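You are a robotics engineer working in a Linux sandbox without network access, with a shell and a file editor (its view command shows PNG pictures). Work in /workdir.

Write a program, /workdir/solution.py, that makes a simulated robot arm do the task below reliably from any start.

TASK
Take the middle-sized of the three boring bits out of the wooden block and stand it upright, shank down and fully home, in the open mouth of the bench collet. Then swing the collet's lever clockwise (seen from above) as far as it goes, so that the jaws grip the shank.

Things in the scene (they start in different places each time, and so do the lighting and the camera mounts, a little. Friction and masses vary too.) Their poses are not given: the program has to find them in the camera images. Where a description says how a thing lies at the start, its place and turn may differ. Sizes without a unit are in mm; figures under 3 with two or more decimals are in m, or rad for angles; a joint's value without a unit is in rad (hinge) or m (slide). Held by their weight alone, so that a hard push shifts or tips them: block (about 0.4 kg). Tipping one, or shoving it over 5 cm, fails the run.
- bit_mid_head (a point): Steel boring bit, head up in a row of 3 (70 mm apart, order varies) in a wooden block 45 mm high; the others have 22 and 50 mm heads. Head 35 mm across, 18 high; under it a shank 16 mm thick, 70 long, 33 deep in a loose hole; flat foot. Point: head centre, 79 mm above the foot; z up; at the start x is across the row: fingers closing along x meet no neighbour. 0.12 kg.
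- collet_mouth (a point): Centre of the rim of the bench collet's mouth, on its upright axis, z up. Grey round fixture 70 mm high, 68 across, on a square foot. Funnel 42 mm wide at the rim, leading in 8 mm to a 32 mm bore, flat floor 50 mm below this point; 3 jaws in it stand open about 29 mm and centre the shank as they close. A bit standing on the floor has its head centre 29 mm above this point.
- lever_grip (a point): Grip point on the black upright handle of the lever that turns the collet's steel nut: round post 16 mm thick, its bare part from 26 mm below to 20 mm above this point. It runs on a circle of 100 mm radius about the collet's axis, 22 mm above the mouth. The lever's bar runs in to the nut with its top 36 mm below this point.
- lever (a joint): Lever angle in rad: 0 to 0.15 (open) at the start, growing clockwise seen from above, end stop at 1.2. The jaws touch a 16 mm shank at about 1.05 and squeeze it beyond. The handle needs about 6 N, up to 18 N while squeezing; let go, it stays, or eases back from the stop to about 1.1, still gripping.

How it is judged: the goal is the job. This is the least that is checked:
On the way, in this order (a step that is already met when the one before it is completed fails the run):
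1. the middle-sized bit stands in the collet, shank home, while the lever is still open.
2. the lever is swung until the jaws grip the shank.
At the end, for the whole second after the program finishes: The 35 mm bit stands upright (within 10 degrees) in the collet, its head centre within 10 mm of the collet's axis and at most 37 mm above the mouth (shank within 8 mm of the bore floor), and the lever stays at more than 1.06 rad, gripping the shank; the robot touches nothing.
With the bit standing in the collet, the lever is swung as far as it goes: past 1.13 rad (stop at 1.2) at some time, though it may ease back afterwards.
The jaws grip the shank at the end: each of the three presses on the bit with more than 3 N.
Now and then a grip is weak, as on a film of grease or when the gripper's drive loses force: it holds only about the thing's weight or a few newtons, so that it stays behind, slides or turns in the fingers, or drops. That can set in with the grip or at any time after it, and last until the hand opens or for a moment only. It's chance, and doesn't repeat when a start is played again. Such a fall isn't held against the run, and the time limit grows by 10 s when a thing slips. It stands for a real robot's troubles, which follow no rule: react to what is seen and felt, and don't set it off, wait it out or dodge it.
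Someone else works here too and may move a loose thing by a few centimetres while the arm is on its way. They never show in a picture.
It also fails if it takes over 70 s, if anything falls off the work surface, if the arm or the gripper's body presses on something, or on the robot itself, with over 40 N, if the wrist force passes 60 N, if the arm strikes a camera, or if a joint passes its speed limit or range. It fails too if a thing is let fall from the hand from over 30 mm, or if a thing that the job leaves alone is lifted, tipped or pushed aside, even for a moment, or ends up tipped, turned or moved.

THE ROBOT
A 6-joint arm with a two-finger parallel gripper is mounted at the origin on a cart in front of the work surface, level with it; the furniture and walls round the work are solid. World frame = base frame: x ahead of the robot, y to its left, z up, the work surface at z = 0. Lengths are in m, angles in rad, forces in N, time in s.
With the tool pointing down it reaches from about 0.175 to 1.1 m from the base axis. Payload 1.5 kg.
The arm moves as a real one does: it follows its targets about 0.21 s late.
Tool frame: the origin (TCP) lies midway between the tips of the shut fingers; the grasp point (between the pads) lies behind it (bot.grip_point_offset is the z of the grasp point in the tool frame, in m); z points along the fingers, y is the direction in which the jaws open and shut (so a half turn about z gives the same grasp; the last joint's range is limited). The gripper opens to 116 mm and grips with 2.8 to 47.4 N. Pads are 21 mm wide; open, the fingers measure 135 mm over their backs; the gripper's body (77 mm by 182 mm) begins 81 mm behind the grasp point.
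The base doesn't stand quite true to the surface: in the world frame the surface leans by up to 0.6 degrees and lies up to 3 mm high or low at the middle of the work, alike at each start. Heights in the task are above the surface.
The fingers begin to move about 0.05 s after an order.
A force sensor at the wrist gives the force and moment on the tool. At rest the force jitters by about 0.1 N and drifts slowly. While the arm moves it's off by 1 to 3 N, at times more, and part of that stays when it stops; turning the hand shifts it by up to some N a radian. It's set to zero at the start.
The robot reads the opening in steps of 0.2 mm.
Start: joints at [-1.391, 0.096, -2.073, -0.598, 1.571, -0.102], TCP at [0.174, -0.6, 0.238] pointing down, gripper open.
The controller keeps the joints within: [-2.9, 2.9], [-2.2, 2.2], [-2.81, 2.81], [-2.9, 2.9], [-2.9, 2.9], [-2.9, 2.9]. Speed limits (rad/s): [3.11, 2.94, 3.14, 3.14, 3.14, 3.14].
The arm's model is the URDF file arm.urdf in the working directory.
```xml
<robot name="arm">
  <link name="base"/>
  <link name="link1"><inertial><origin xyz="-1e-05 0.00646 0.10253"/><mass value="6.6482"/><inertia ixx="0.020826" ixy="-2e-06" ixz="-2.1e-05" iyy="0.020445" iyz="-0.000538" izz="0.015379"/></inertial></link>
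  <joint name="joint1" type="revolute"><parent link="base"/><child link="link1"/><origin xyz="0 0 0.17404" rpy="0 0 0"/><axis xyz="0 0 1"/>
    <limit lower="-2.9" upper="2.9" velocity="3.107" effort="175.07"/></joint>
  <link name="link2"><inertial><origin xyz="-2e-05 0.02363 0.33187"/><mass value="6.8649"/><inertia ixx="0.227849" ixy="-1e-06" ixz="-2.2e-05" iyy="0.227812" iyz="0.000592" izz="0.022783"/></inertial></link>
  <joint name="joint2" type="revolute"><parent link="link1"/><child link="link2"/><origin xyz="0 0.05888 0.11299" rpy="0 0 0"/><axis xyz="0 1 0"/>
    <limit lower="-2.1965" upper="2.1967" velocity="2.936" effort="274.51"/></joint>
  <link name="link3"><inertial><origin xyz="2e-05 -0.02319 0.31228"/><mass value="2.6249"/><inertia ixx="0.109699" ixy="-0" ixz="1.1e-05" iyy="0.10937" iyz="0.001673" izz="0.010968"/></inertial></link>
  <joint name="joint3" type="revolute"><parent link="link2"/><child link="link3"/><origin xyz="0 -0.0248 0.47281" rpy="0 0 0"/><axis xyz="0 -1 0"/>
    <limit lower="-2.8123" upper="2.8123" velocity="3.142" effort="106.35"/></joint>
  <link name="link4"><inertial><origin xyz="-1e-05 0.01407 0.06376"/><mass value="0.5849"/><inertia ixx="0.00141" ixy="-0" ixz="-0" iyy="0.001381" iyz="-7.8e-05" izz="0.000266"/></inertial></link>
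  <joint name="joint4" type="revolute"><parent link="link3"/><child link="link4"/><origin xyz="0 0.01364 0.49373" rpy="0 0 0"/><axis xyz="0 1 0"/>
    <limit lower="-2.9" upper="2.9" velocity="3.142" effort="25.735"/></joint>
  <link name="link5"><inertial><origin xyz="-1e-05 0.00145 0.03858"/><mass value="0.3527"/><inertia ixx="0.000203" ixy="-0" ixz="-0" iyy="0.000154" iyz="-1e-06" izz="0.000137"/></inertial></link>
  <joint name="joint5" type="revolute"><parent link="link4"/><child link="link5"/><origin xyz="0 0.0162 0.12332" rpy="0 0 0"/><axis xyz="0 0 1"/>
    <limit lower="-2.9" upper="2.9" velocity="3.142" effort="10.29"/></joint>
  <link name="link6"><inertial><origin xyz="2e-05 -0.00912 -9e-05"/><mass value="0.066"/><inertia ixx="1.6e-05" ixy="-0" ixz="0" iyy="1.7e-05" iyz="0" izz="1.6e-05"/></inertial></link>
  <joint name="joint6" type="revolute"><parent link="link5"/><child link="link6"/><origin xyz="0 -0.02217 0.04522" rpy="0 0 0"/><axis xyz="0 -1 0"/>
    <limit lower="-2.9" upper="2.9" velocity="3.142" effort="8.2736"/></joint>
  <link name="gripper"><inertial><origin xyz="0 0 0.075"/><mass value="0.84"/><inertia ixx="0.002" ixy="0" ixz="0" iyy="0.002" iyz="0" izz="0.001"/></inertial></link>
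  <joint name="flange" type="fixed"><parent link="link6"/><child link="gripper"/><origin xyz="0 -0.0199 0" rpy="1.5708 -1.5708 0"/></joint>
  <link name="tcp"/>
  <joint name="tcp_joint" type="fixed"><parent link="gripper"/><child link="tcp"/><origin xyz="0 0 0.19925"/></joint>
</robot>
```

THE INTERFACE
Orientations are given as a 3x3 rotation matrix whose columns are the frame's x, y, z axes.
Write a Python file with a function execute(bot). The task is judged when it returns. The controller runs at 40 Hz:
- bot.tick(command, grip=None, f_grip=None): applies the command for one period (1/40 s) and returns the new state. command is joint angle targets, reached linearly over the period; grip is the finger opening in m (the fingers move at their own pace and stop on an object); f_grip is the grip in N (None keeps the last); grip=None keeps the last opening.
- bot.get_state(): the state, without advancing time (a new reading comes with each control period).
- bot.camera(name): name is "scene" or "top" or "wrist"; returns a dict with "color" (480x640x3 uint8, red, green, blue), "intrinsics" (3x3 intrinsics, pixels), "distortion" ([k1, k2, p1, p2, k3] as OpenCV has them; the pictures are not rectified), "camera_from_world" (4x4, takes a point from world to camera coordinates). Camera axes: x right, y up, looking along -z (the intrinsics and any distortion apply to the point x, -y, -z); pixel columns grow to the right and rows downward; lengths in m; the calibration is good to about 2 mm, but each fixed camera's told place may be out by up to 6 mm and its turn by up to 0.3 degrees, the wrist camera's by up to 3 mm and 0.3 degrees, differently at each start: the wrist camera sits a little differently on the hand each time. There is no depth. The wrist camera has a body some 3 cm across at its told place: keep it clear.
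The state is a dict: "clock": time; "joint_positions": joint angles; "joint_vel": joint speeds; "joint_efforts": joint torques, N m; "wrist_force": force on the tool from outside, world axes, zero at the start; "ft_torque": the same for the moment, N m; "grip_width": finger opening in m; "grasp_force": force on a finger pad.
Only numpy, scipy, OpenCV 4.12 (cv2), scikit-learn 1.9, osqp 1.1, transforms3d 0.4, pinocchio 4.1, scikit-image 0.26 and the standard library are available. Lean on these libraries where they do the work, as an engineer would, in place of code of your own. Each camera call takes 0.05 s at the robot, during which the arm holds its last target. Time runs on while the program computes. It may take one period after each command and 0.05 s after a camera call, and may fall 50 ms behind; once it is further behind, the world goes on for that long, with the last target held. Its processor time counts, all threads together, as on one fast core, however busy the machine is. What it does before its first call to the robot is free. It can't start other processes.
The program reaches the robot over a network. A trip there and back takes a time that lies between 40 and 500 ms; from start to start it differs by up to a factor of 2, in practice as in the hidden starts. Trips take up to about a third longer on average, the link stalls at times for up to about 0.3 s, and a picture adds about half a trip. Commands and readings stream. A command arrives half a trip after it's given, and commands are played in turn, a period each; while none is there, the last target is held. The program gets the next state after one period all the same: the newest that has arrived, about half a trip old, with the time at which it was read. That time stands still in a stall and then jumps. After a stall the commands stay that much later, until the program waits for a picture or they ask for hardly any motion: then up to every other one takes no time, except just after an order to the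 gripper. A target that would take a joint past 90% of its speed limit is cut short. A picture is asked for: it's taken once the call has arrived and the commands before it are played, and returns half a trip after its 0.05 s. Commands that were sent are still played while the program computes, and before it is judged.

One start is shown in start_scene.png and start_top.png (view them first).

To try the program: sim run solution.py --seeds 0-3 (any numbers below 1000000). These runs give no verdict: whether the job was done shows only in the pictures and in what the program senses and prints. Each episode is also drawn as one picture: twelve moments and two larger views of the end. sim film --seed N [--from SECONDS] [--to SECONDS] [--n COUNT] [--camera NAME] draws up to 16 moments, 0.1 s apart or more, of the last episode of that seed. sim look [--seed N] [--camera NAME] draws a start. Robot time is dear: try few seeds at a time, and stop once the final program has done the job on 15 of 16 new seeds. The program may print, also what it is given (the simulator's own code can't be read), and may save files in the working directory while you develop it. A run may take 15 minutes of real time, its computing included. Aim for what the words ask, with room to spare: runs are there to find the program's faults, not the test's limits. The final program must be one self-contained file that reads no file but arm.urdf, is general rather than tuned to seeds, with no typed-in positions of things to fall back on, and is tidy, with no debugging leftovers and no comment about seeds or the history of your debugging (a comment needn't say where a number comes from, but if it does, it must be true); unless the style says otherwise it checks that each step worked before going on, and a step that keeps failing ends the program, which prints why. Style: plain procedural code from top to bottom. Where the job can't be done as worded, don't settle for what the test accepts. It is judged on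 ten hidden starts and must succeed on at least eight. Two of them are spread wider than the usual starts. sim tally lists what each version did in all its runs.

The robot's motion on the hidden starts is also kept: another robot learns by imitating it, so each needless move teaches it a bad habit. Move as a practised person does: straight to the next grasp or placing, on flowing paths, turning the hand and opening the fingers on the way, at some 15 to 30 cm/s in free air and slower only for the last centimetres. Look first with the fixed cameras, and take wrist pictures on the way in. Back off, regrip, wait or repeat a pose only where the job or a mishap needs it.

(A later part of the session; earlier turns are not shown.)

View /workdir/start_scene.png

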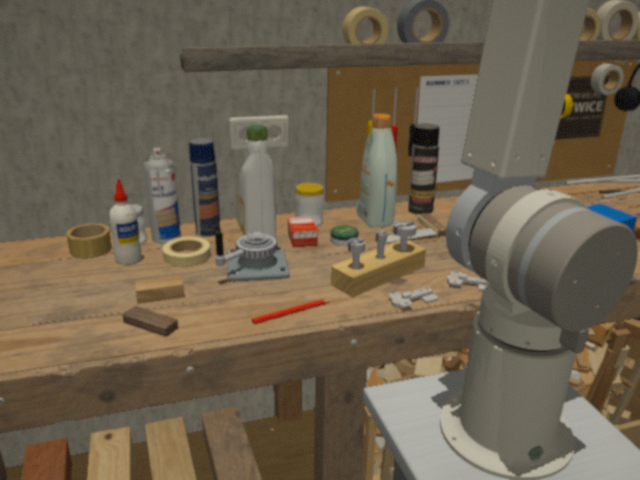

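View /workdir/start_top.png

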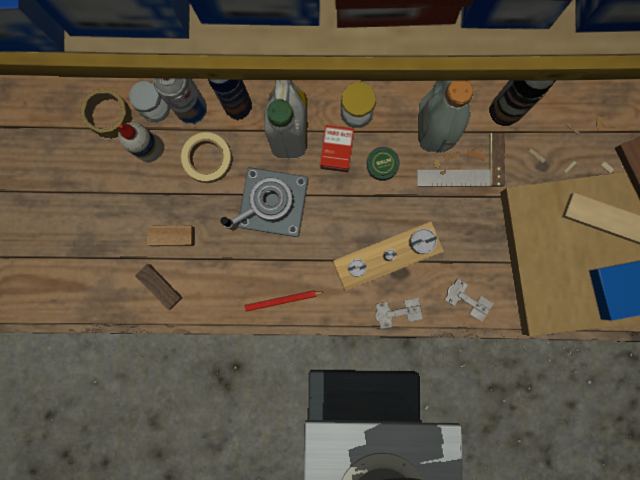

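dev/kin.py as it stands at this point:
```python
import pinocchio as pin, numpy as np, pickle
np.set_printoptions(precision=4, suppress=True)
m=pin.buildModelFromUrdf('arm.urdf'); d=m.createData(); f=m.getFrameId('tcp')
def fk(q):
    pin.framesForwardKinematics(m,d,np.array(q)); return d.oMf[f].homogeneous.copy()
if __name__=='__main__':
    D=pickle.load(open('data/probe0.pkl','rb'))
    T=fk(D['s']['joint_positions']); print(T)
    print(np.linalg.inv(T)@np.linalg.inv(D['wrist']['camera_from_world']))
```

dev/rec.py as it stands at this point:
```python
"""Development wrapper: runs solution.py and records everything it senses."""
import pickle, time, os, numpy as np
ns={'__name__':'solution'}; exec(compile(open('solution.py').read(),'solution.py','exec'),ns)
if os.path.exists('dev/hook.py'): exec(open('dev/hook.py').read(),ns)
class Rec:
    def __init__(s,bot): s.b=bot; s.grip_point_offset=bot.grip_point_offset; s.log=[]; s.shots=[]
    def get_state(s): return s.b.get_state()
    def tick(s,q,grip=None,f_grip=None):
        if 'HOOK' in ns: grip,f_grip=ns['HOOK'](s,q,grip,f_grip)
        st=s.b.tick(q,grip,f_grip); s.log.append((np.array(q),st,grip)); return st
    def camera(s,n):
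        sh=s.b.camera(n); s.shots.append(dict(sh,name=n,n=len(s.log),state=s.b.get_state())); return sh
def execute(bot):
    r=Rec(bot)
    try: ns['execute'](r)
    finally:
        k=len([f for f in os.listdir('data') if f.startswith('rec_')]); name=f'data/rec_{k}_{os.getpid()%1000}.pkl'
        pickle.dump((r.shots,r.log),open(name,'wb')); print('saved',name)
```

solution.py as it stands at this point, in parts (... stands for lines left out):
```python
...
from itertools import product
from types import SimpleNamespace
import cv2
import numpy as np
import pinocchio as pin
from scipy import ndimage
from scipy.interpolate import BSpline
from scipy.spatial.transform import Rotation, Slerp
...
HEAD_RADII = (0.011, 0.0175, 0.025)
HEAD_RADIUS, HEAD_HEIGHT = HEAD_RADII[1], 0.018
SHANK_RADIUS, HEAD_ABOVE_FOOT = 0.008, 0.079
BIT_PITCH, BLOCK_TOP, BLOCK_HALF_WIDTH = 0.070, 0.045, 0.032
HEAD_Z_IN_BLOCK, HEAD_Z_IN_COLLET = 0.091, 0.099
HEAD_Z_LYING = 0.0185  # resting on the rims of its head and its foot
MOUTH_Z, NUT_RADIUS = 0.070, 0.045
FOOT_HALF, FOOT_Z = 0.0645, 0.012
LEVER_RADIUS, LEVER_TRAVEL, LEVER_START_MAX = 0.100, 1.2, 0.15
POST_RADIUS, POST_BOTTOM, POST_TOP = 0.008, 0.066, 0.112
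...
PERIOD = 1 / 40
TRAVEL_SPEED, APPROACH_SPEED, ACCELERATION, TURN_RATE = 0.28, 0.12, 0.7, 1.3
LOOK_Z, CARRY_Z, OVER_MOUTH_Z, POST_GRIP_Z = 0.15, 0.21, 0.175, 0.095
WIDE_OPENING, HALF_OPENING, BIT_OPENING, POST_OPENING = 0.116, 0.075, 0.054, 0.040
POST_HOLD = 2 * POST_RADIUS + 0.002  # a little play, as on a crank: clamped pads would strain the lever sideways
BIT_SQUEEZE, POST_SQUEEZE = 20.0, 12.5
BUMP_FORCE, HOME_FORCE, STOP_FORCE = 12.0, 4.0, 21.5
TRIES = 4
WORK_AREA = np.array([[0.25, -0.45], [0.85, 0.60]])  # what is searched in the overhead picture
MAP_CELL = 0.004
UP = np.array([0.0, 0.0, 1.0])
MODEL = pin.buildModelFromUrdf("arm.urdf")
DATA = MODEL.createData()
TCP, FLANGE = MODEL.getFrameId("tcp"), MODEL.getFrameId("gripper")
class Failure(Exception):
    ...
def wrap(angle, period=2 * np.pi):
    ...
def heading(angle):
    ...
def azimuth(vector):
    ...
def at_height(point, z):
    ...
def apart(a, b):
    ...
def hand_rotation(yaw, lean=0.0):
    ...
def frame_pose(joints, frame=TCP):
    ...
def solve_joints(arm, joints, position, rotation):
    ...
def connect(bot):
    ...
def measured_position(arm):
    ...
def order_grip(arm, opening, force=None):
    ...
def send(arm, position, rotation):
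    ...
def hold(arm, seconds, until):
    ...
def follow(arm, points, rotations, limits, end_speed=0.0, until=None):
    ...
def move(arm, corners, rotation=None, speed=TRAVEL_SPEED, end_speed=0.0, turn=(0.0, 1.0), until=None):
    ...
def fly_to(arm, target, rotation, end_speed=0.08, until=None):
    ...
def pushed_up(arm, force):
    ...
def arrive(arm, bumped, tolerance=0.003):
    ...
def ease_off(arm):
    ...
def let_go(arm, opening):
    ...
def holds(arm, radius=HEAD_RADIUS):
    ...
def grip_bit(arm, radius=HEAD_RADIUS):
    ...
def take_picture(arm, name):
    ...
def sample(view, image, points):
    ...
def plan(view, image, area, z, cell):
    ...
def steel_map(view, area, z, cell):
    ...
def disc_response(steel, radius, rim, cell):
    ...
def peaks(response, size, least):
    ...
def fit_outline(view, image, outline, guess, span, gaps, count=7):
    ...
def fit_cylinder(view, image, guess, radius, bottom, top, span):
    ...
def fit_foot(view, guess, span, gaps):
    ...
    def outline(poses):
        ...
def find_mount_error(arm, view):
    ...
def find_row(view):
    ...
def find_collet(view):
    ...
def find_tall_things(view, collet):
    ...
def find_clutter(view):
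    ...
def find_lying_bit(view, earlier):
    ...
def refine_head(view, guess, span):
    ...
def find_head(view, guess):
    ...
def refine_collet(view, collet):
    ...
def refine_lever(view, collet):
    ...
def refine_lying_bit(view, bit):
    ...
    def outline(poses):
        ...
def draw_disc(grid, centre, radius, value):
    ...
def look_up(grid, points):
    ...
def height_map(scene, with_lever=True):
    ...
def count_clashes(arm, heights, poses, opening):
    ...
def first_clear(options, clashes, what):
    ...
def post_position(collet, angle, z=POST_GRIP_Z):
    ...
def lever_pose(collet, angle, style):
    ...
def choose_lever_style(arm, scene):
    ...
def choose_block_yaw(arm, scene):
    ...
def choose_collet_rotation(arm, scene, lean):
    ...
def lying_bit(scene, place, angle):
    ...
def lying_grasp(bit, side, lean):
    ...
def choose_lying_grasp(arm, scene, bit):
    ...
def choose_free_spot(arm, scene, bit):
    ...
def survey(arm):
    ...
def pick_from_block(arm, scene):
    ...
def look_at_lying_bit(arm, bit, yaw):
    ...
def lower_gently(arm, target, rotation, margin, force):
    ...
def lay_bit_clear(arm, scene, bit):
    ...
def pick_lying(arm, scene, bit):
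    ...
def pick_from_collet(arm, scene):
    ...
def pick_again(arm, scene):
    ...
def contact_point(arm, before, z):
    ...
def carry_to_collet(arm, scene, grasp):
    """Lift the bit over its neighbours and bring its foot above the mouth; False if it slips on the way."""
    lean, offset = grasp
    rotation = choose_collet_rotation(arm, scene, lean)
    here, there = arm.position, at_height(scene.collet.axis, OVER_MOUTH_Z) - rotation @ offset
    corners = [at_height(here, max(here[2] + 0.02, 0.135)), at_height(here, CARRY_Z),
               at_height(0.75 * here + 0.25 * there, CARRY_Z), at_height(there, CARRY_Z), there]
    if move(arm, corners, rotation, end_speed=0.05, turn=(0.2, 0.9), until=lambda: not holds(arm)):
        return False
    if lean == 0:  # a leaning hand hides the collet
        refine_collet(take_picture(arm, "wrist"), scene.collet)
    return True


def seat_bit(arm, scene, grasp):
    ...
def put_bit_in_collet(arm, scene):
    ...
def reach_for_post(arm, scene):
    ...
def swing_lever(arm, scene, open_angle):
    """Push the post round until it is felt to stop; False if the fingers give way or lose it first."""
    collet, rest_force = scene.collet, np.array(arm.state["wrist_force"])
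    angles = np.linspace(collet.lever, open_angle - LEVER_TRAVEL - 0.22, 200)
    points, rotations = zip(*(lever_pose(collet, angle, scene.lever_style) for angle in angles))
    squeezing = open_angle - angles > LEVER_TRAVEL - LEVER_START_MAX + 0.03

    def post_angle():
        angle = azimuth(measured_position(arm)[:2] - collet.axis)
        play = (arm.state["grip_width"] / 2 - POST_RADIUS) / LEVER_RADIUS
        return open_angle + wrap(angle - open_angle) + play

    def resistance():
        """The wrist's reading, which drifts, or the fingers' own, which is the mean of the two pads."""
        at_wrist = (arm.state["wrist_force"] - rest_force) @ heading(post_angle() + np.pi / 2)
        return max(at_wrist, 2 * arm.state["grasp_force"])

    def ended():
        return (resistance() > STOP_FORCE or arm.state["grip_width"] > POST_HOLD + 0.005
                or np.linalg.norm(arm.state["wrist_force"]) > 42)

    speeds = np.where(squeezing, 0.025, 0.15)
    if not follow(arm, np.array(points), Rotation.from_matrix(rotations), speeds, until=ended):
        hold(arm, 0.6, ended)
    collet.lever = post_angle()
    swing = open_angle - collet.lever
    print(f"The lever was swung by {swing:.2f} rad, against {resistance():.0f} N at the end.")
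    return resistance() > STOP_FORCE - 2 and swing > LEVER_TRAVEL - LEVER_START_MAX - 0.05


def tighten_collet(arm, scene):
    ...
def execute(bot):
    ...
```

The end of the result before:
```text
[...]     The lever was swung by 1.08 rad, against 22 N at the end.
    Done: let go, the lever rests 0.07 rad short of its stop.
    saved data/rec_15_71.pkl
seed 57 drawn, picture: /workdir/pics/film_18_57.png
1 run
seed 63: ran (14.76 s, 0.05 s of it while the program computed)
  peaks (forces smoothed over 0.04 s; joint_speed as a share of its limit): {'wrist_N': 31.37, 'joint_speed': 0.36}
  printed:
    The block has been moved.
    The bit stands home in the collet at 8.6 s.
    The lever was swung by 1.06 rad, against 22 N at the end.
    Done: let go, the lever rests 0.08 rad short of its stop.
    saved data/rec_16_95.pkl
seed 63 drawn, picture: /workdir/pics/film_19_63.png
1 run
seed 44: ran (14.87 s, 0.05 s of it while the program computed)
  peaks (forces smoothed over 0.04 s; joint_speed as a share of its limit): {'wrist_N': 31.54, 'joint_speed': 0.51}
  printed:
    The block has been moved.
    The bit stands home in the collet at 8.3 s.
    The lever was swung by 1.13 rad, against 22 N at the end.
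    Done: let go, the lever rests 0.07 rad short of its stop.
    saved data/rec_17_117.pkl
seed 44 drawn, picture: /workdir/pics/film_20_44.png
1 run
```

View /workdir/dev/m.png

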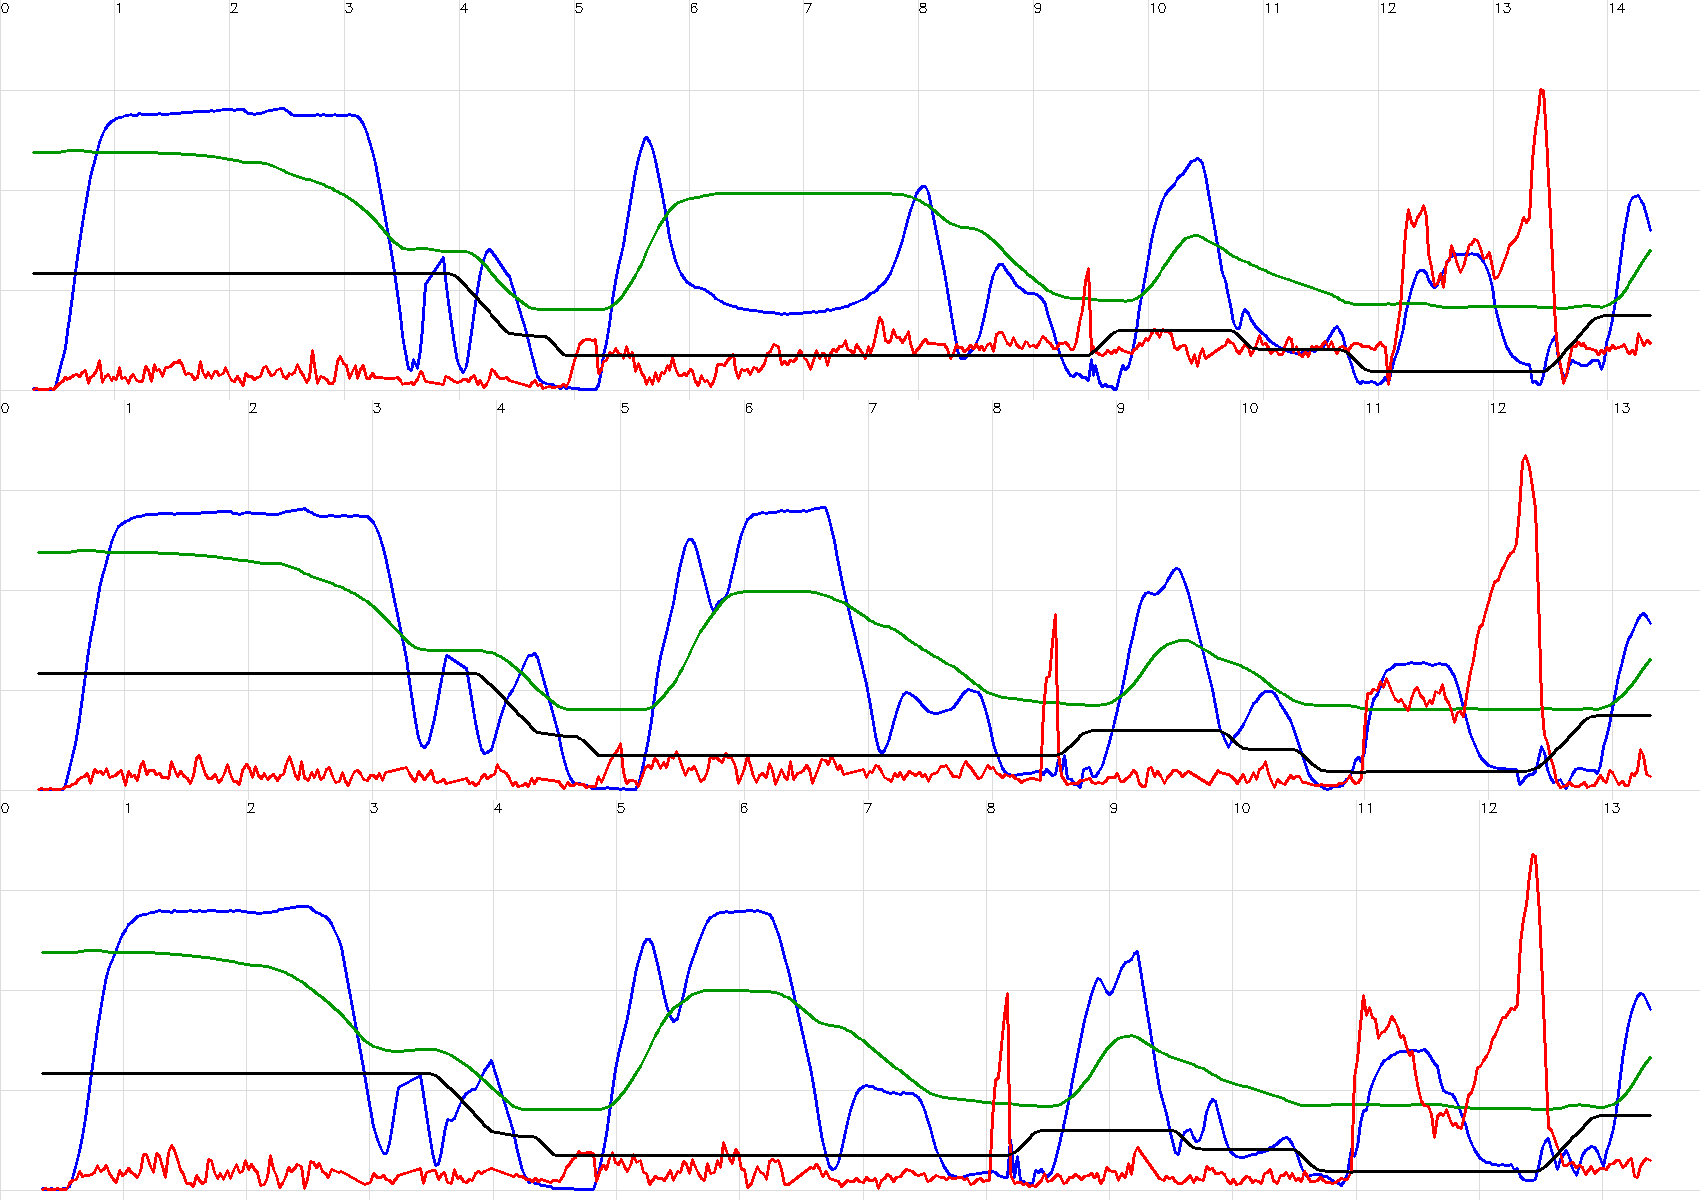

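```bash
cd /workdir; python3 - <<'E'
exec(open('dev/ed.py').read())
rep('''    def ended():
        return (resistance() > STOP_FORCE or arm''','''    def at_stop(force):
        return resistance() > force and open_angle - post_angle() > LEVER_TRAVEL - LEVER_START_MAX - 0.06

    def ended():
        return (at_stop(STOP_FORCE) or arm''')
rep('''    swing = open_angle - collet.lever
    print(f"The lever was swung by {swing:.2f} rad, against {resistance():.0f} N at the end.")
    return resistance() > STOP_FORCE - 2 and swing > LEVER_TRAVEL - LEVER_START_MAX - 0.05''','''    print(f"The lever was swung by {open_angle - collet.lever:.2f} rad, against {resistance():.0f} N at the end.")
    return at_stop(STOP_FORCE - 2)''')
save()
E
cat > dev/marg.py <<'E'
import sys,glob,pickle; sys.path.insert(0,'.')
import numpy as np, solution as so
np.set_printoptions(precision=1,suppress=True)
fo=so.fit_outline; C=[]
def spy(*a,**k):
    r=fo(*a,**k); C.append(round(float(r[1]),2)); return r
so.fit_outline=spy
pk=so.peaks; P=[]
def spy2(r,size,least):
    if size==11: c=pk(r,size,0); P.append([round(float(r[tuple(i)]),2) for i in c[:2]])
    return pk(r,size,least)
so.peaks=spy2
for f in sorted(glob.glob('data/rec_*'),key=lambda f:int(f.split('_')[1])):
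    S,L=pickle.load(open(f,'rb'))
    class Bot:
        grip_point_offset=-.0115
        def get_state(s): return s.cur['state']
        def camera(s,n): return s.cur
    b=Bot(); b.cur=S[0]; arm=so.connect(b); v=so.take_picture(arm,'top'); row=so.find_row(v); col=so.find_collet(v)
    b.cur=S[1]; arm.mount=np.linalg.inv(so.frame_pose(S[1]['state']['joint_positions']))@so.take_picture(arm,'wrist').pose
    C.clear(); P.clear(); b.cur=S[2]; arm.state=S[2]['state']; h=so.find_head(so.take_picture(arm,'wrist'),row.head)
    b.cur=S[3]; h2=so.refine_head(so.take_picture(arm,'wrist'),h,.008)
    out=f'{f} mount {arm.mount_error*1000} {C} {P} top->wrist {(h-row.head)*1000} 2nd {None if h2 is None else (h2-h)*1000}'
    tops=[s for s in S[1:] if s['name']=='top']
    if tops:
        b.cur=tops[0]; v2=so.take_picture(arm,'top')
        for st,r in zip(row.steps,(.011,.025)):
            g=row.head+st*.07*so.heading(row.angle)[:2]
            out+=f" moved {(so.fit_cylinder(v2,v2.warmth,g,r,.082,.1,.008)[0]-so.fit_cylinder(v,v.warmth,g,r,.082,.1,.008)[0])*1000}"
    print(out)
E
python3 dev/marg.py; awk 'length>120{print FILENAME": "FNR" "length}' solution.py; sed -n '395,760p' solution.py
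```

```text
data/rec_0_336.pkl mount [ 1.5 -0.7  1.8] [4.22, 0.24, 0.0] [[0.92, 0.69]] top->wrist [-1.  -1.2] 2nd None
data/rec_1_418.pkl mount [1.1 2.3 1.6] [3.74, 0.22, 0.0] [[0.96, 0.68]] top->wrist [ 4.9 -9.4] 2nd None
data/rec_2_579.pkl mount [ 1.8  2.1 -0.2] [2.57, 0.26, 0.27] [[0.95, 0.46]] top->wrist [ 0.3 -4.1] 2nd [-0.2 -0.2]
data/rec_3_578.pkl mount [ 1.9 -0.3  0.7] [4.44, 0.23, 0.25] [[0.94, 0.56]] top->wrist [-3.  -0.3] 2nd [-0.6 -0.4]
data/rec_4_580.pkl mount [-0.5  0.3  1.8] [3.25, 0.25, 0.24] [[0.98, 0.47]] top->wrist [-9.3 -5.1] 2nd [-0.2 -0.2]
data/rec_5_701.pkl mount [-0.2  0.2  2.5] [4.47, 0.18, 0.21] [[0.91, 0.68]] top->wrist [-1.4  4.3] 2nd [-0.4 -0.2]
data/rec_6_723.pkl mount [ 1.5 -0.8  1.6] [4.12, 0.24, 0.25] [[0.91, 0.69]] top->wrist [-1.  -1.1] 2nd [-0.6 -0.4] moved [-5.3  1.1] moved [-5.  1.]
data/rec_7_724.pkl mount [-1.1  0.5  3.4] [5.12, 0.24, 0.26] [[0.95, 0.71]] top->wrist [-0.6 -6.5] 2nd [-0.4 -0.4] moved [-3.2  0. ] moved [-0.2  0.6]
data/rec_8_804.pkl mount [-1.1  0.5  3.4] [5.1, 0.24, 0.26] [[0.95, 0.71]] top->wrist [-0.6 -6.5] 2nd [-0.4 -0.4] moved [-3.2  0. ] moved [-0.2  0.6]
data/rec_9_827.pkl mount [ 1.8  2.1 -0.2] [2.56, 0.25, 0.27] [[0.94, 0.45]] top->wrist [ 0.3 -4.1] 2nd [-0.2 -0.2] moved [-2.9 -0.4] moved [-0.5 -0.2]
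data/rec_10_826.pkl mount [-0.7  0.2 -0.9] [4.68, 0.23, 0.24] [[0.95, 0.65]] top->wrist [ 6.5 -3.6] 2nd [-0.4 -0.4] moved [0.  0.8] moved [-1.4  0.8]
data/rec_11_922.pkl mount [ 1.6  2.1 -0.2] [2.57, 0.26, 0.27] [[0.94, 0.46]] top->wrist [ 0.3 -3.8] 2nd [-0.2 -0.2] moved [-2.7 -0.2] moved [-0.5 -0.2]
data/rec_12_921.pkl mount [-0.8  0.2 -0.8] [4.67, 0.23, 0.24] [[0.95, 0.65]] top->wrist [ 6.5 -3.5] 2nd [-0.4 -0.4] moved [0.  0.8] moved [-10.    8.6]
data/rec_13_959.pkl mount [ 1.5 -0.8  1.6] [4.12, 0.24, 0.25] [[0.91, 0.69]] top->wrist [-1.  -1.1] 2nd [-0.6 -0.4]
data/rec_14_979.pkl mount [ 1.7 -0.2  3.1] [4.29, 0.25, 0.26] [[0.95, 0.57]] top->wrist [ 0.7 -7.3] 2nd [-1.  -0.8]
data/rec_15_71.pkl mount [-1.7  0.3  3.5] [5.06, 0.26, 0.26] [[0.96, 0.68]] top->wrist [-2.3 -0.7] 2nd [-0.2 -0.2]
data/rec_16_95.pkl mount [0.2 1.7 0.8] [4.62, 0.18, 0.22] [[0.84, 0.73]] top->wrist [5.8 5.1] 2nd [0.4 0.8]
data/rec_17_117.pkl mount [0.3 2.1 3.6] [4.65, 0.21, 0.21] [[0.9, 0.63]] top->wrist [-4.8 -2.1] 2nd [ 1.2 -1. ]
    steel = cv2.morphologyEx(steel, cv2.MORPH_OPEN, cv2.getStructuringElement(cv2.MORPH_ELLIPSE, (11, 11)))
    _, labels, stats, _ = cv2.connectedComponentsWithStats(steel)
    large = stats[:, cv2.CC_STAT_AREA] * MAP_CELL ** 2 > 0.0055
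    on_bench = stats[:, cv2.CC_STAT_TOP] > 0  # the floor runs out of the map towards the robot
    return ndimage.binary_dilation((large & on_bench)[labels] & (steel > 0), iterations=2)


def find_clutter(view):
    """Map cells that are not bare wood."""
    warmth = plan(view, view.warmth, WORK_AREA, 0.0, MAP_CELL)
    return ndimage.binary_opening(np.abs(warmth - np.percentile(warmth, 65)) > 0.13, np.ones((2, 2)))


def find_lying_bit(view, earlier):
    """(Place of the head, azimuth from foot to head) of a bit that the earlier picture lacks, or None."""
    cell = 0.003
    now, before = (steel_map(v, WORK_AREA, HEAD_Z_LYING, cell) for v in (view, earlier))
    fresh = np.clip(now - cv2.dilate(before, np.ones((2, 2))), 0, 1)
    x, y = np.mgrid[-32:33, -32:33] * cell
    bit, best = None, 0.45
    for angle in np.radians(np.arange(0, 360, 10)):
        along, across = x * np.cos(angle) + y * np.sin(angle), np.abs(y * np.cos(angle) - x * np.sin(angle))
        head = (np.abs(along) < HEAD_HEIGHT / 2) & (across < HEAD_RADIUS)
        shank = (along < 0) & (along > -HEAD_ABOVE_FOOT) & (across < SHANK_RADIUS) & ~head
        rim = ndimage.binary_dilation(head | shank, iterations=3) & ~ndimage.binary_dilation(head | shank)
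        shape = (head / head.sum() + shank / shank.sum()) / 2
        score = cv2.filter2D(fresh, -1, 0.7 * shape - rim / rim.sum()) + cv2.filter2D(now, -1, 0.3 * shape)
        if score.max() > best:
            best = score.max()
            place = WORK_AREA[0] + cell * np.array(np.unravel_index(score.argmax(), score.shape))
            bit = (place, angle)
    return bit


def refine_head(view, guess, span):
    """The 35 mm head standing in the block within `span` of `guess`, or None."""
    head, contrast = fit_cylinder(view, view.warmth, guess, HEAD_RADIUS, HEAD_Z_IN_BLOCK - HEAD_HEIGHT / 2,
                                  HEAD_Z_IN_BLOCK + HEAD_HEIGHT / 2, span)
    return head if contrast > 0.09 else None


def find_head(view, guess):
    """The 35 mm head in a wrist picture, even if the block has been moved from `guess`, or None."""
    cell = 0.0015
    area = guess + np.array([[-0.09], [0.09]])
    response = disc_response(steel_map(view, area, HEAD_Z_IN_BLOCK + 0.004, cell), HEAD_RADIUS, 0.007, cell)
    found = peaks(response, 11, 0.68)
    return refine_head(view, area[0] + found[0] * cell, 0.004) if len(found) else None


def refine_collet(view, collet):
    pose, contrast = fit_foot(view, [*collet.axis, collet.turn], [0.016, 0.016, 0.06],
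                              [0.006, 0.003, 0.0015, 0.0015])
    if contrast < 0.04:
        raise Failure("the wrist camera does not see the collet")
    collet.axis, collet.turn, collet.seen_close = pose[:2], pose[2], True


def refine_lever(view, collet):
    """Azimuth of the lever from its black post, near where it is believed to be."""
    post, contrast = fit_cylinder(view, view.light, post_position(collet, collet.lever), POST_RADIUS,
                                  POST_BOTTOM, POST_TOP, 0.014)
    if contrast < 1.0 or abs(apart(post, collet.axis) - LEVER_RADIUS) > 0.008:
        return False
    collet.lever += wrap(azimuth(post - collet.axis) - collet.lever)
    return True


def refine_lying_bit(view, bit):
    """Fit the silhouette of the lying bit in a wrist picture; False if it is not there."""
    sight = view.pose[:3, 3] - bit.head
    half = HEAD_HEIGHT / 2
    # Rows: distance along the bit, distance to its side, and the outward direction in those terms.
    flanks = [(a, s * SHANK_RADIUS, 0, s) for s in (-1, 1) for a in np.linspace(-0.075, -0.018, 9)]
    flanks += [(a, s * HEAD_RADIUS, 0, s) for s in (-1, 1) for a in np.linspace(-0.006, 0.006, 5)]
    ends = [(half, s * HEAD_RADIUS, 1, 0) for s in np.linspace(-0.85, 0.85, 8)]
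    ends += [(-half, s * HEAD_RADIUS, -1, 0) for s in (-0.85, -0.7, 0.7, 0.85)]
    ends += [(-HEAD_ABOVE_FOOT, s * SHANK_RADIUS, -1, 0) for s in (-0.6, -0.2, 0.2, 0.6)]
    along, side, out_along, out_side = np.array(flanks + ends).T[:, :, None]
    radius = np.where(along < -half - 1e-6, SHANK_RADIUS, HEAD_RADIUS)
    bulge = np.sqrt(np.maximum(radius ** 2 - side ** 2, 0))

    def outline(poses):
        axis = (np.cos(bit.tilt) * heading(poses[:, 2]) + np.sin(bit.tilt) * UP)[:, None]
        across = np.cross(axis, sight)
        across /= np.linalg.norm(across, axis=-1, keepdims=True)
        points = np.insert(poses[:, :2], 2, bit.head[2], axis=1)[:, None] + along * axis + side * across
        facing = np.sign(((view.pose[:3, 3] - points) * axis).sum(-1, keepdims=True))
        points = points - out_along * facing * bulge * np.cross(across, axis)
        return points, out_along * axis + out_side * across

    pose, contrast = fit_outline(view, view.warmth, outline, [*bit.head[:2], bit.angle], [0.018, 0.018, 0.25],
                                 [0.006, 0.003, 0.002, 0.0015], 9)
    bit.head, bit.angle = at_height(pose, bit.head[2]), pose[2]
    return contrast > 0.06


# ------------------------------------------------------------------ choosing how to hold the hand

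def draw_disc(grid, centre, radius, value):
    row, column = np.round((centre[:2] - WORK_AREA[0]) / MAP_CELL).astype(int).tolist()
    cv2.circle(grid, (column, row), round(radius / MAP_CELL), value, -1)


def look_up(grid, points):
    return ndimage.map_coordinates(grid, ((np.array(points)[:, :2] - WORK_AREA[0]) / MAP_CELL).T, order=0)


def height_map(scene, with_lever=True):
    """Heights of what the hand must keep clear of."""
    heights = np.zeros(scene.tall.shape, np.float32)
    row, collet = scene.row, scene.collet
    foot = collet.axis + np.sqrt(2) * FOOT_HALF * heading(collet.turn + np.radians([45, 135, 225, 315]))[:, :2]
    cv2.fillConvexPoly(heights, np.int32(np.round((foot - WORK_AREA[0]) / MAP_CELL)[:, ::-1]), FOOT_Z)
    pitch = BIT_PITCH * heading(row.angle)[:2]
    for step in np.linspace(min(0, *row.steps), max(row.steps), 9):
        draw_disc(heights, row.head + step * pitch, BLOCK_HALF_WIDTH + 0.006, BLOCK_TOP)
    draw_disc(heights, collet.axis, NUT_RADIUS + 0.004, MOUTH_Z)
    for step, radius in zip(row.steps, HEAD_RADII[::2]):
        draw_disc(heights, row.head + step * pitch, radius, HEAD_Z_IN_BLOCK + HEAD_HEIGHT / 2)
    if with_lever:
        draw_disc(heights, post_position(collet, collet.lever), POST_RADIUS + 0.012, POST_TOP)
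    heights[scene.tall] = 0.3
    return heights


def count_clashes(arm, heights, poses, opening):
    """How many points of the hand and wrist dip into the height map over these poses, taken in turn."""
    body = product(np.linspace(-0.0385, 0.0385, 5), np.linspace(-0.091, 0.091, 11), (-0.081, -0.11, -0.14))
    fingers = [(x, side * (opening / 2 + back * (0.0095 + 0.25 * up)), -arm.bot.grip_point_offset - up)
               for x, side, back, up in product((-0.0105, 0, 0.0105), (-1, 1), (0, 1), np.arange(0, 0.09, 0.015))]
    camera = arm.mount[:3, 3] - arm.bot.grip_point_offset * UP + np.array(list(product((-0.02, 0.02), repeat=3)))
    hand = np.array([*body, *fingers, *camera])
    joints, count = arm.joints, 0
    for position, rotation in poses:
        joints = solve_joints(arm, joints, position, rotation)
        if joints is None or abs(joints[3]) > 2.0 or np.sin(joints[4]) < 0.35 or abs(joints[5]) > 2.8:
            return np.inf  # out of reach, or the wrist is folded, nearly singular or near its limit
        wrist = [DATA.oMi[k].translation + offset for k in (4, 5, 6) for offset in product((-0.045, 0.045), repeat=3)]
        points = np.vstack([position + hand @ rotation.T, wrist])
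        count += np.count_nonzero(points[:, 2] < look_up(heights, points) + 0.003)
    return count


def first_clear(options, clashes, what):
    """The first option without clashes, or else the one with the fewest."""
    counts = []
    for option in options:
        counts.append(clashes(option))
        if counts[-1] == 0:
            break
    if min(counts) == np.inf:
        raise Failure(f"no pose of the hand reaches {what}")
    return options[int(np.argmin(counts))]


def post_position(collet, angle, z=POST_GRIP_Z):
    return at_height(collet.axis, z) + LEVER_RADIUS * heading(angle)


def lever_pose(collet, angle, style):
    """Hand on the post with the lever at this azimuth; `style` is (yaw from the lever, lean)."""
    return post_position(collet, angle), hand_rotation(angle + style[0], style[1])


def choose_lever_style(arm, scene):
    """Pads square to the swing and the hand upright, unless joint 6 or tall things call for a change."""
    collet, heights = scene.collet, height_map(scene, with_lever=False)
    choices = sorted(product((0, 1), np.radians([0, 12, -12, 24, -24]), np.radians([0, 15, 30])),
                     key=lambda choice: choice[0] + 1.2 * abs(choice[1]) + choice[2])
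    styles = [(-lead, -lean) if flipped else (np.pi - lead, lean) for flipped, lead, lean in choices]
    neutral = (at_height(collet.axis, 0.3), hand_rotation(0.0))
    angles = collet.lever - np.linspace(0, LEVER_TRAVEL + 0.15, 6)
    return first_clear(styles, lambda style: count_clashes(
        arm, heights, [neutral, *(lever_pose(collet, angle, style) for angle in angles)], POST_OPENING), "the lever")


def choose_block_yaw(arm, scene):
    """Fingers closing across the row, unless the hand's body would meet something tall."""
    yaw = azimuth(arm.rotation[:, 0])
    across = yaw + wrap(scene.row.angle - yaw, np.pi)
    yaws = across + np.radians([0, 15, -15, 30, -30, 45, -45, 60, -60, 75, -75, 90, -90, 180])
    head, heights = at_height(scene.row.head, HEAD_Z_IN_BLOCK), height_map(scene)
    return first_clear(yaws, lambda yaw: count_clashes(arm, heights, [(head, hand_rotation(yaw))], BIT_OPENING),
                       "the bit")


def choose_collet_rotation(arm, scene, lean):
    """Rotation for seating the bit: as near as the room allows to the one the lever needs next."""
    collet, heights = scene.collet, height_map(scene)
    home = at_height(collet.axis, HEAD_Z_IN_COLLET)
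    near = at_height(0.7 * home + 0.3 * arm.position, CARRY_Z)
    next_poses = [lever_pose(collet, collet.lever - swing, scene.lever_style) for swing in (0, LEVER_TRAVEL)]
    next_poses = [(at_height(position, 0.3), rotation) for position, rotation in next_poses]
    yaws = collet.lever + scene.lever_style[0] + np.radians(sorted(range(-180, 180, 15), key=abs))
    return first_clear([hand_rotation(yaw, lean) for yaw in yaws], lambda rotation: count_clashes(
        arm, heights, [(near, rotation), (home, rotation), *next_poses], BIT_OPENING), "the collet")


def lying_bit(scene, place, angle):
    """Pose of a bit whose head and foot rest on the bench, the collet's foot or the block."""
    ends = [place[:2], place[:2] - 0.07 * heading(angle)[:2]]
    under_head, under_foot = (FOOT_Z if apart(end, scene.collet.axis) < NUT_RADIUS + 0.01 else min(height, BLOCK_TOP)
                              for end, height in zip(ends, look_up(height_map(scene, with_lever=False), ends)))
    head = at_height(place, under_head + HEAD_Z_LYING)
    tilt = np.arcsin((head[2] - under_foot - SHANK_RADIUS) / HEAD_ABOVE_FOOT)
    flat = under_head == under_foot == 0 and not look_up(scene.clutter, np.linspace(*ends, 12)).any()
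    return SimpleNamespace(head=head, angle=angle, tilt=tilt, flat=flat)


def lying_grasp(bit, side, lean):
    """Grasp on a lying head, the body leaning away from the foot; `side` 1 has the camera on the head's side.

    Returns the position, the rotation, and the lean of the hand at which the bit hangs upright.
    """
    rotation = hand_rotation(bit.angle + (0 if side > 0 else np.pi), side * lean)
    return bit.head - 0.005 * rotation[:, 2], rotation, side * (lean + bit.tilt - np.pi / 2)


def choose_lying_grasp(arm, scene, bit):
    """(Side, lean) of a clear grasp on the head of a bit lying flat on the bench, or None."""
    heights = np.maximum(height_map(scene), 0.035 * scene.clutter)
    sides = (1, -1) if heading(bit.angle) @ arm.rotation[:, 0] > 0 else (-1, 1)
    for lean, side in product(np.radians([42, 32, 52]), sides):
        if bit.flat and count_clashes(arm, heights, [lying_grasp(bit, side, lean)[:2]], BIT_OPENING + 0.01) == 0:
            return side, lean
    return None


def choose_free_spot(arm, scene, bit):
    """The nearest way to lay the bit on bare wood where its head can be gripped."""
    roomy = ndimage.distance_transform_edt(~scene.clutter & (height_map(scene) == 0)) * MAP_CELL > 0.06
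    centre = (scene.row.head + scene.collet.axis) / 2
    spots = sorted(WORK_AREA[0] + 5 * MAP_CELL * np.argwhere(roomy[::5, ::5]), key=lambda spot: apart(spot, centre))
    for spot, turn in product(spots[:20], np.radians([0, 45, -45, 90, -90, 135, -135])):
        angle = bit.angle + turn
        laid = lying_bit(scene, spot + 0.03 * heading(angle)[:2], angle)
        if choose_lying_grasp(arm, scene, laid):
            return laid
    raise Failure("there is no free spot for the fallen bit")


# ------------------------------------------------------------------ the steps of the job
# A grasp is (lean of the hand at which the bit hangs upright, head centre from the grasp point in the tool frame).

def survey(arm):
    view = take_picture(arm, "top")
    row, collet = find_row(view), find_collet(view)
    if row is None or collet is None:
        raise Failure(f"the overhead picture does not show the {'collet' if row else 'row of bits'}")
    arm.mount = np.linalg.inv(frame_pose(arm.state["joint_positions"])) @ take_picture(arm, "wrist").pose
    scene = SimpleNamespace(view=view, row=row, collet=collet,
                            tall=find_tall_things(view, collet), clutter=find_clutter(view))
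    scene.lever_style = choose_lever_style(arm, scene)
    return scene


def pick_from_block(arm, scene):
    """Grip the bit standing in the block; returns the grasp, or None."""
    row = scene.row
    for _ in range(TRIES):
        yaw = choose_block_yaw(arm, scene)
        across = abs(wrap(yaw - row.angle, np.pi)) < 0.4
        order_grip(arm, WIDE_OPENING if across else HALF_OPENING)  # wide open, the fingers hide the least
        fly_to(arm, at_height(row.head, LOOK_Z), hand_rotation(yaw))
        expected, head = row.head, find_head(take_picture(arm, "wrist"), row.head)
        if head is None:
            print("The bit is not where it was in the block.")
            return None
        row.head = head
        if apart(head, expected) < 0.018:
            break
        print("The block has been moved.")
    order_grip(arm, BIT_OPENING)
    bumped = pushed_up(arm, BUMP_FORCE)
    if not move(arm, [at_height(head, z) for z in (0.135, 0.115, HEAD_Z_IN_BLOCK)], speed=APPROACH_SPEED, until=bumped):
        head = refine_head(take_picture(arm, "wrist"), head, 0.008)
        if head is not None and apart(head, row.head) > 0.003:
            move(arm, [at_height(head, HEAD_Z_IN_BLOCK)])
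        if head is not None and arrive(arm, bumped) and grip_bit(arm):
            return 0.0, np.zeros(3)
    print("The grasp in the block failed.")
    return None


def look_at_lying_bit(arm, bit, yaw):
    order_grip(arm, HALF_OPENING)
    fly_to(arm, at_height(bit.head - 0.02 * heading(bit.angle), LOOK_Z), hand_rotation(yaw))
    found = refine_lying_bit(take_picture(arm, "wrist"), bit)
    if not found:
        print("The wrist camera does not find the fallen bit.")
    return found


def lower_gently(arm, target, rotation, margin, force):
    """Come down onto a target that may not be free, feeling for `force` over the last `margin`."""
    above = at_height(target, max(0.125, target[2] + margin + 0.01))
    bumped = pushed_up(arm, BUMP_FORCE)
    if not move(arm, [above, target + margin * UP], rotation, APPROACH_SPEED, 0.03, (0, 0.7), bumped):
        bumped = pushed_up(arm, force)
        if not move(arm, [target], speed=0.03, until=bumped) and arrive(arm, bumped):
            return
    ease_off(arm)


def lay_bit_clear(arm, scene, bit):
    """Take a bit that has fallen awkwardly by its shank and lay it on a free spot; returns it, or None."""
    laid = choose_free_spot(arm, scene, bit)
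    shank = bit.head - 0.03 * heading(bit.angle)
    shank[2] = max(0.016, shank[2] - 0.03 * np.tan(bit.tilt))
    spot = at_height(laid.head - 0.03 * heading(laid.angle), 0.014)
    heights, turn = height_map(scene), laid.angle - bit.angle
    yaws = sorted((bit.angle, bit.angle + np.pi), key=lambda yaw: -heading(yaw) @ arm.rotation[:, 0])
    yaw = first_clear(yaws, lambda yaw: count_clashes(
        arm, heights, [(shank, hand_rotation(yaw)), (spot + 0.01 * UP, hand_rotation(yaw + turn))], POST_OPENING),
        "the fallen bit")
    if not look_at_lying_bit(arm, bit, yaw):
        return None
    yaw += wrap(bit.angle - yaw, np.pi)
    order_grip(arm, POST_OPENING)
    lower_gently(arm, at_height(bit.head - 0.03 * heading(bit.angle), shank[2]), hand_rotation(yaw), 0.03, HOME_FORCE)
    if not grip_bit(arm, SHANK_RADIUS):
        return None
    rotation = hand_rotation(yaw + laid.angle - bit.angle)
    if fly_to(arm, at_height(spot, LOOK_Z), rotation, until=lambda: not holds(arm, SHANK_RADIUS)):
        return None
    lower_gently(arm, spot, rotation, 0.04, HOME_FORCE)
    let_go(arm, POST_OPENING)
    return laid


def pick_lying(arm, scene, bit):
    """Grip the head of the fallen bit with a leaning hand and lift it; returns the grasp, or None."""
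    if not choose_lying_grasp(arm, scene, bit):
        bit = lay_bit_clear(arm, scene, bit)
    choice = bit and choose_lying_grasp(arm, scene, bit)
    if not choice or not look_at_lying_bit(arm, bit, azimuth(lying_grasp(bit, *choice)[1][:, 0])):
        return None
    position, rotation, upright_lean = lying_grasp(bit, *choice)
    order_grip(arm, BIT_OPENING)
    lower_gently(arm, position, rotation, 0.02, HOME_FORCE)
    offset = rotation.T @ (bit.head - measured_position(arm))
    if not grip_bit(arm):
        return None
    move(arm, [at_height(arm.position, 0.14)], speed=0.2, end_speed=0.15, until=lambda: not holds(arm))
    return upright_lean, offset


def pick_from_collet(arm, scene):
    """Feel for a bit that has dropped into the collet; returns the grasp, or None."""
    collet = scene.collet
    order_grip(arm, BIT_OPENING + 0.01)
    fly_to(arm, at_height(collet.axis, LOOK_Z), choose_collet_rotation(arm, scene, 0.0))
    refine_collet(take_picture(arm, "wrist"), collet)
    bumped = pushed_up(arm, BUMP_FORCE)
    corners = [at_height(collet.axis, z) for z in (0.135, HEAD_Z_IN_COLLET)]
    if not move(arm, corners, speed=0.06, until=bumped) and arrive(arm, bumped) and grip_bit(arm):
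        return 0.0, np.zeros(3)
    return None


def pick_again(arm, scene):
    """After a slip or a missed grasp, find out where the bit is and grip it; returns the grasp, or None."""
    here, grasp = measured_position(arm), None
    if apart(here, scene.row.head) < 0.03:
        grasp = pick_from_block(arm, scene)
```

```bash
cd /workdir; cat > dev/lift.py <<'E'
import sys,glob; sys.path.insert(0,'dev')
from kin import *
np.set_printoptions(precision=1,suppress=True,linewidth=200)
for k in sys.argv[1:]:
    S,L=pickle.load(open(glob.glob(f'data/rec_{k}_*')[0],'rb'))
    i=next(i for i,(q,s,g) in enumerate(L) if s['grasp_force']>10)
    P=np.array([fk(s['joint_positions'])[:3,3] for q,s,g in L[i:i+70]]); u=P[0,:2]/np.linalg.norm(P[0,:2]); D=(P-P[0])*1000
    n=np.argmax(D[:,2]>70); zs=[2,5,10,15,20,25,33,45]
    Q=np.array([s['joint_positions'] for q,s,g in L[i:i+70]])
    F=np.array([s['wrist_force'][:2]@u for q,s,g in L[i:i+70]])
    print(k,'r %.2f'%np.linalg.norm(P[0,:2]),'rad',np.interp(zs,D[:n,2],D[:n,:2]@u),'tan',np.interp([33],D[:n,2],D[:n,:2]@[-u[1],u[0]]),'F',np.interp(zs,D[:n,2],F[:n]-F[0]),'dq',(Q[n]-Q[0])*1000)
E
python3 dev/lift.py 0 1 2 3 4 6 7 10 14 15 16 17
```

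```text
0 r 0.52 rad [-2.3 -3.1 -4.  -5.1 -6.  -6.7 -7.2 -7.1] tan [0.4] F [ 0.8  1.6  2.2  2.5  2.1  2.4  1.  -0.3] dq [  -0.9 -186.4   25.9  223.5    0.    -0.9]
1 r 0.47 rad [-2.3 -3.3 -4.5 -5.8 -6.7 -7.2 -7.4 -7. ] tan [1.] F [ 1.8  1.8  2.   1.4  0.7  0.7  0.6 -0.4] dq [  -0.1 -215.7   31.7  257.9   -0.    -0.1]
2 r 0.52 rad [-2.3 -3.3 -4.3 -5.4 -6.4 -7.1 -7.6 -7.5] tan [0.9] F [ 1.2 -0.1  0.8  1.3 -0.9 -1.9 -1.1 -0.7] dq [  -0.1 -196.    31.   238.7   -0.   -26.4]
3 r 0.57 rad [-2.2 -3.1 -4.  -4.9 -5.8 -6.6 -7.2 -7.3] tan [0.8] F [0.1 1.1 1.  1.1 0.9 1.3 1.3 0.2] dq [   0.9 -175.8   24.5  210.9   -0.1   -0. ]
4 r 0.64 rad [-1.7 -2.6 -3.4 -4.1 -4.9 -5.7 -6.4 -6.7] tan [0.7] F [-0.7  0.8  0.7  0.6  0.9  0.8  0.  -1.3] dq [  -0.  -141.9   17.4  169.1    0.     0. ]
6 r 0.52 rad [-2.1 -3.1 -4.1 -5.1 -6.1 -6.8 -7.2 -7.2] tan [0.9] F [0.2 1.5 0.7 1.  1.3 1.  0.5 0.4] dq [   0.  -187.5   26.4  225.6   -0.    -0. ]
7 r 0.45 rad [-2.6 -3.7 -5.  -6.4 -7.3 -7.8 -7.8 -7.4] tan [1.] F [ 0.  -1.  -0.5 -1.1 -1.3 -0.3 -1.  -1.3] dq [  -0.1 -232.4   35.9  280.2   -0.1   -4.2]
10 r 0.58 rad [-2.2 -3.2 -4.1 -5.  -5.9 -6.6 -7.3 -7.3] tan [0.8] F [2.8 2.8 2.9 3.  2.4 1.8 0.3 0.5] dq [   2.3 -173.5   23.   206.8    0.     3.9]
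14 r 0.62 rad [-2.2 -3.1 -3.9 -4.6 -5.5 -6.3 -7.1 -7.3] tan [0.6] F [0.8 0.5 0.6 0.8 0.5 0.2 0.6 0.3] dq [  -0.1 -152.3   19.6  183.1    0.     0. ]
15 r 0.54 rad [-2.3 -3.  -4.  -5.  -5.9 -6.6 -7.  -7.1] tan [0.8] F [ 0.4  1.8  2.4  2.4  2.4  2.   0.9 -0.1] dq [   0.  -178.8   25.5  216.6   -0.   -36.4]
16 r 0.58 rad [-2.3 -3.1 -4.  -4.8 -5.7 -6.5 -7.1 -7.2] tan [0.8] F [-0.1  0.8 -1.5 -1.3 -0.9  0.5 -1.3 -0.7] dq [   1.5 -164.7   21.4  197.2   -0.1   -0. ]
17 r 0.59 rad [-2.  -2.9 -3.8 -4.6 -5.5 -6.4 -7.2 -7.5] tan [0.8] F [ 0.   0.5  0.8  1.7  0.9  0.8  1.3 -0.2] dq [   1.  -166.4   22.3  200.2   -0.    -2.6]
```

```bash
cd /workdir; python3 - <<'E'
exec(open('dev/ed.py').read())
rep('''    corners = [at_height(here, max(here[2] + 0.02, 0.135)), at_height(here, CARRY_Z),
               at_height(0.75 * here + 0.25 * there, CARRY_Z), at_height(there, CARRY_Z), there]
''','''    # Friction in the reversing joints draws a rising hand towards the base, which would drag the block along.
    drift = RISE_DRIFT * heading(azimuth(here))
    above = at_height(here + drift, CARRY_Z)
    corners = [here + 0.6 * drift + 0.007 * UP, here + drift + 0.022 * UP, here + drift + 0.045 * UP, above,
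               at_height(0.75 * above + 0.25 * there, CARRY_Z), at_height(there, CARRY_Z), there]
''')
rep("TRIES = 4\n","RISE_DRIFT = 0.007\nTRIES = 4\n")
save()
E
cat > dev/ins.py <<'E'
import sys,glob; sys.path.insert(0,'dev')
from kin import *
np.set_printoptions(precision=1,suppress=True,linewidth=200)
for k in sys.argv[1:]:
    S,L=pickle.load(open(glob.glob(f'data/rec_{k}_*')[0],'rb'))
    i=next(i for i,(q,s,g) in enumerate(L) if g is not None and abs(g-.06)<1e-6)
    c=fk(L[i-1][0])[:2,3]; u=c/np.linalg.norm(c)
    P=np.array([fk(s['joint_positions'])@[0,0,-.0115,1] for q,s,g in L[i-75:i]])[::-1]; F=np.array([s['wrist_force'] for q,s,g in L[i-75:i]])[::-1]
    n=np.argmax(P[:,2]>.17); zs=[.16,.149,.141,.13,.12,.11]
    print(k,'rad',np.interp(zs,P[:n,2],(P[:n,:2]-c)@u)*1000,'tan',np.interp(zs,P[:n,2],(P[:n,:2]-c)@[-u[1],u[0]])*1000,'end %.1f'%(P[0,2]*1000),'Fspan',np.ptp(F[6:n],axis=0))
E
sim run dev/rec.py --seeds 5,7; python3 dev/lift.py 18 19; python3 dev/ins.py 2 3 4 5 15 16 17 18 19
```

```text
seed 5: ran (14.26 s, 0.06 s of it while the program computed)
  peaks (forces smoothed over 0.04 s; joint_speed as a share of its limit): {'wrist_N': 34.42, 'joint_speed': 0.39}
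  printed:
    The bit stands home in the collet at 7.8 s.
    The lever was swung by 1.18 rad, against 24 N at the end.
    Done: let go, the lever rests 0.08 rad short of its stop.
    saved data/rec_18_210.pkl
seed 7: ran (15.06 s, 0.05 s of it while the program computed)
  peaks (forces smoothed over 0.04 s; joint_speed as a share of its limit): {'wrist_N': 33.88, 'joint_speed': 0.39}
  printed:
    The bit stands home in the collet at 8.0 s.
    The lever was swung by 1.17 rad, against 24 N at the end.
    Done: let go, the lever rests 0.09 rad short of its stop.
    saved data/rec_19_211.pkl
seed 5 drawn, picture: /workdir/pics/film_22_5.png
seed 7 drawn, picture: /workdir/pics/film_22_7.png
2 run
18 r 0.55 rad [-3.  -2.9 -2.2 -1.3 -0.7 -0.1  0.5  1.4] tan [0.5] F [ 0.6  0.1  1.3  2.2  1.5  1.3  0.5 -0.8] dq [   2.9 -158.6   40.7  209.     0.     3.2]
19 r 0.50 rad [-3.4 -3.4 -2.7 -2.  -1.4 -0.9 -0.2  0.6] tan [-0.2] F [-0.7 -1.1 -0.8  0.4  0.8 -0.3 -0.9 -1.3] dq [  -0.1 -184.3   46.2  241.4   -0.1    2.1]
2 rad [ 2.2  4.   3.   1.3  0.6 -0. ] tan [-0.8 -0.9 -0.8 -0.5  0.   0.2] end 99.8 Fspan [2.  2.  2.5]
3 rad [ 1.   0.1 -0.   0.1  0.1 -0.4] tan [-1.  -0.6 -0.4 -0.2 -0.1  0. ] end 97.8 Fspan [3.  2.3 2.6]
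4 rad [ 1.5  0.3  0.2  0.2  0.1 -0.4] tan [-1.1 -0.5 -0.3 -0.2 -0.1  0. ] end 96.2 Fspan [2.5 1.9 2.8]
5 rad [ 3.2  2.8  1.6  0.6  0.3 -0.1] tan [-1.7 -0.9 -0.5 -0.3 -0.2 -0.1] end 97.7 Fspan [2.1 1.8 2.7]
15 rad [ 4.5  2.3  1.1  0.4  0.4 -0.1] tan [-1.1 -0.6 -0.4 -0.2 -0.1 -0. ] end 102.8 Fspan [1.9 3.  2.4]
16 rad [-6.6 -2.8  1.   4.9  4.9  2.7] tan [-1.  -0.3 -0.4 -0.8 -0.8 -0.5] end 98.9 Fspan [2.4 1.9 2.1]
17 rad [ 1.1  0.  -0.   0.1  0.1 -0.4] tan [-1.2 -0.5 -0.3 -0.2 -0.1 -0. ] end 98.3 Fspan [2.2 2.  2.2]
18 rad [ 0.4 -0.  -0.2 -0.2 -0.2 -0.7] tan [-0.9 -0.6 -0.5 -0.4 -0.4 -0.3] end 97.6 Fspan [2.6 2.5 2.9]
19 rad [ 4.4  3.2  1.8  0.7  0.4 -0.1] tan [-1.3 -0.8 -0.5 -0.2 -0.1 -0. ] end 99.1 Fspan [2.6 2.  2.9]
```

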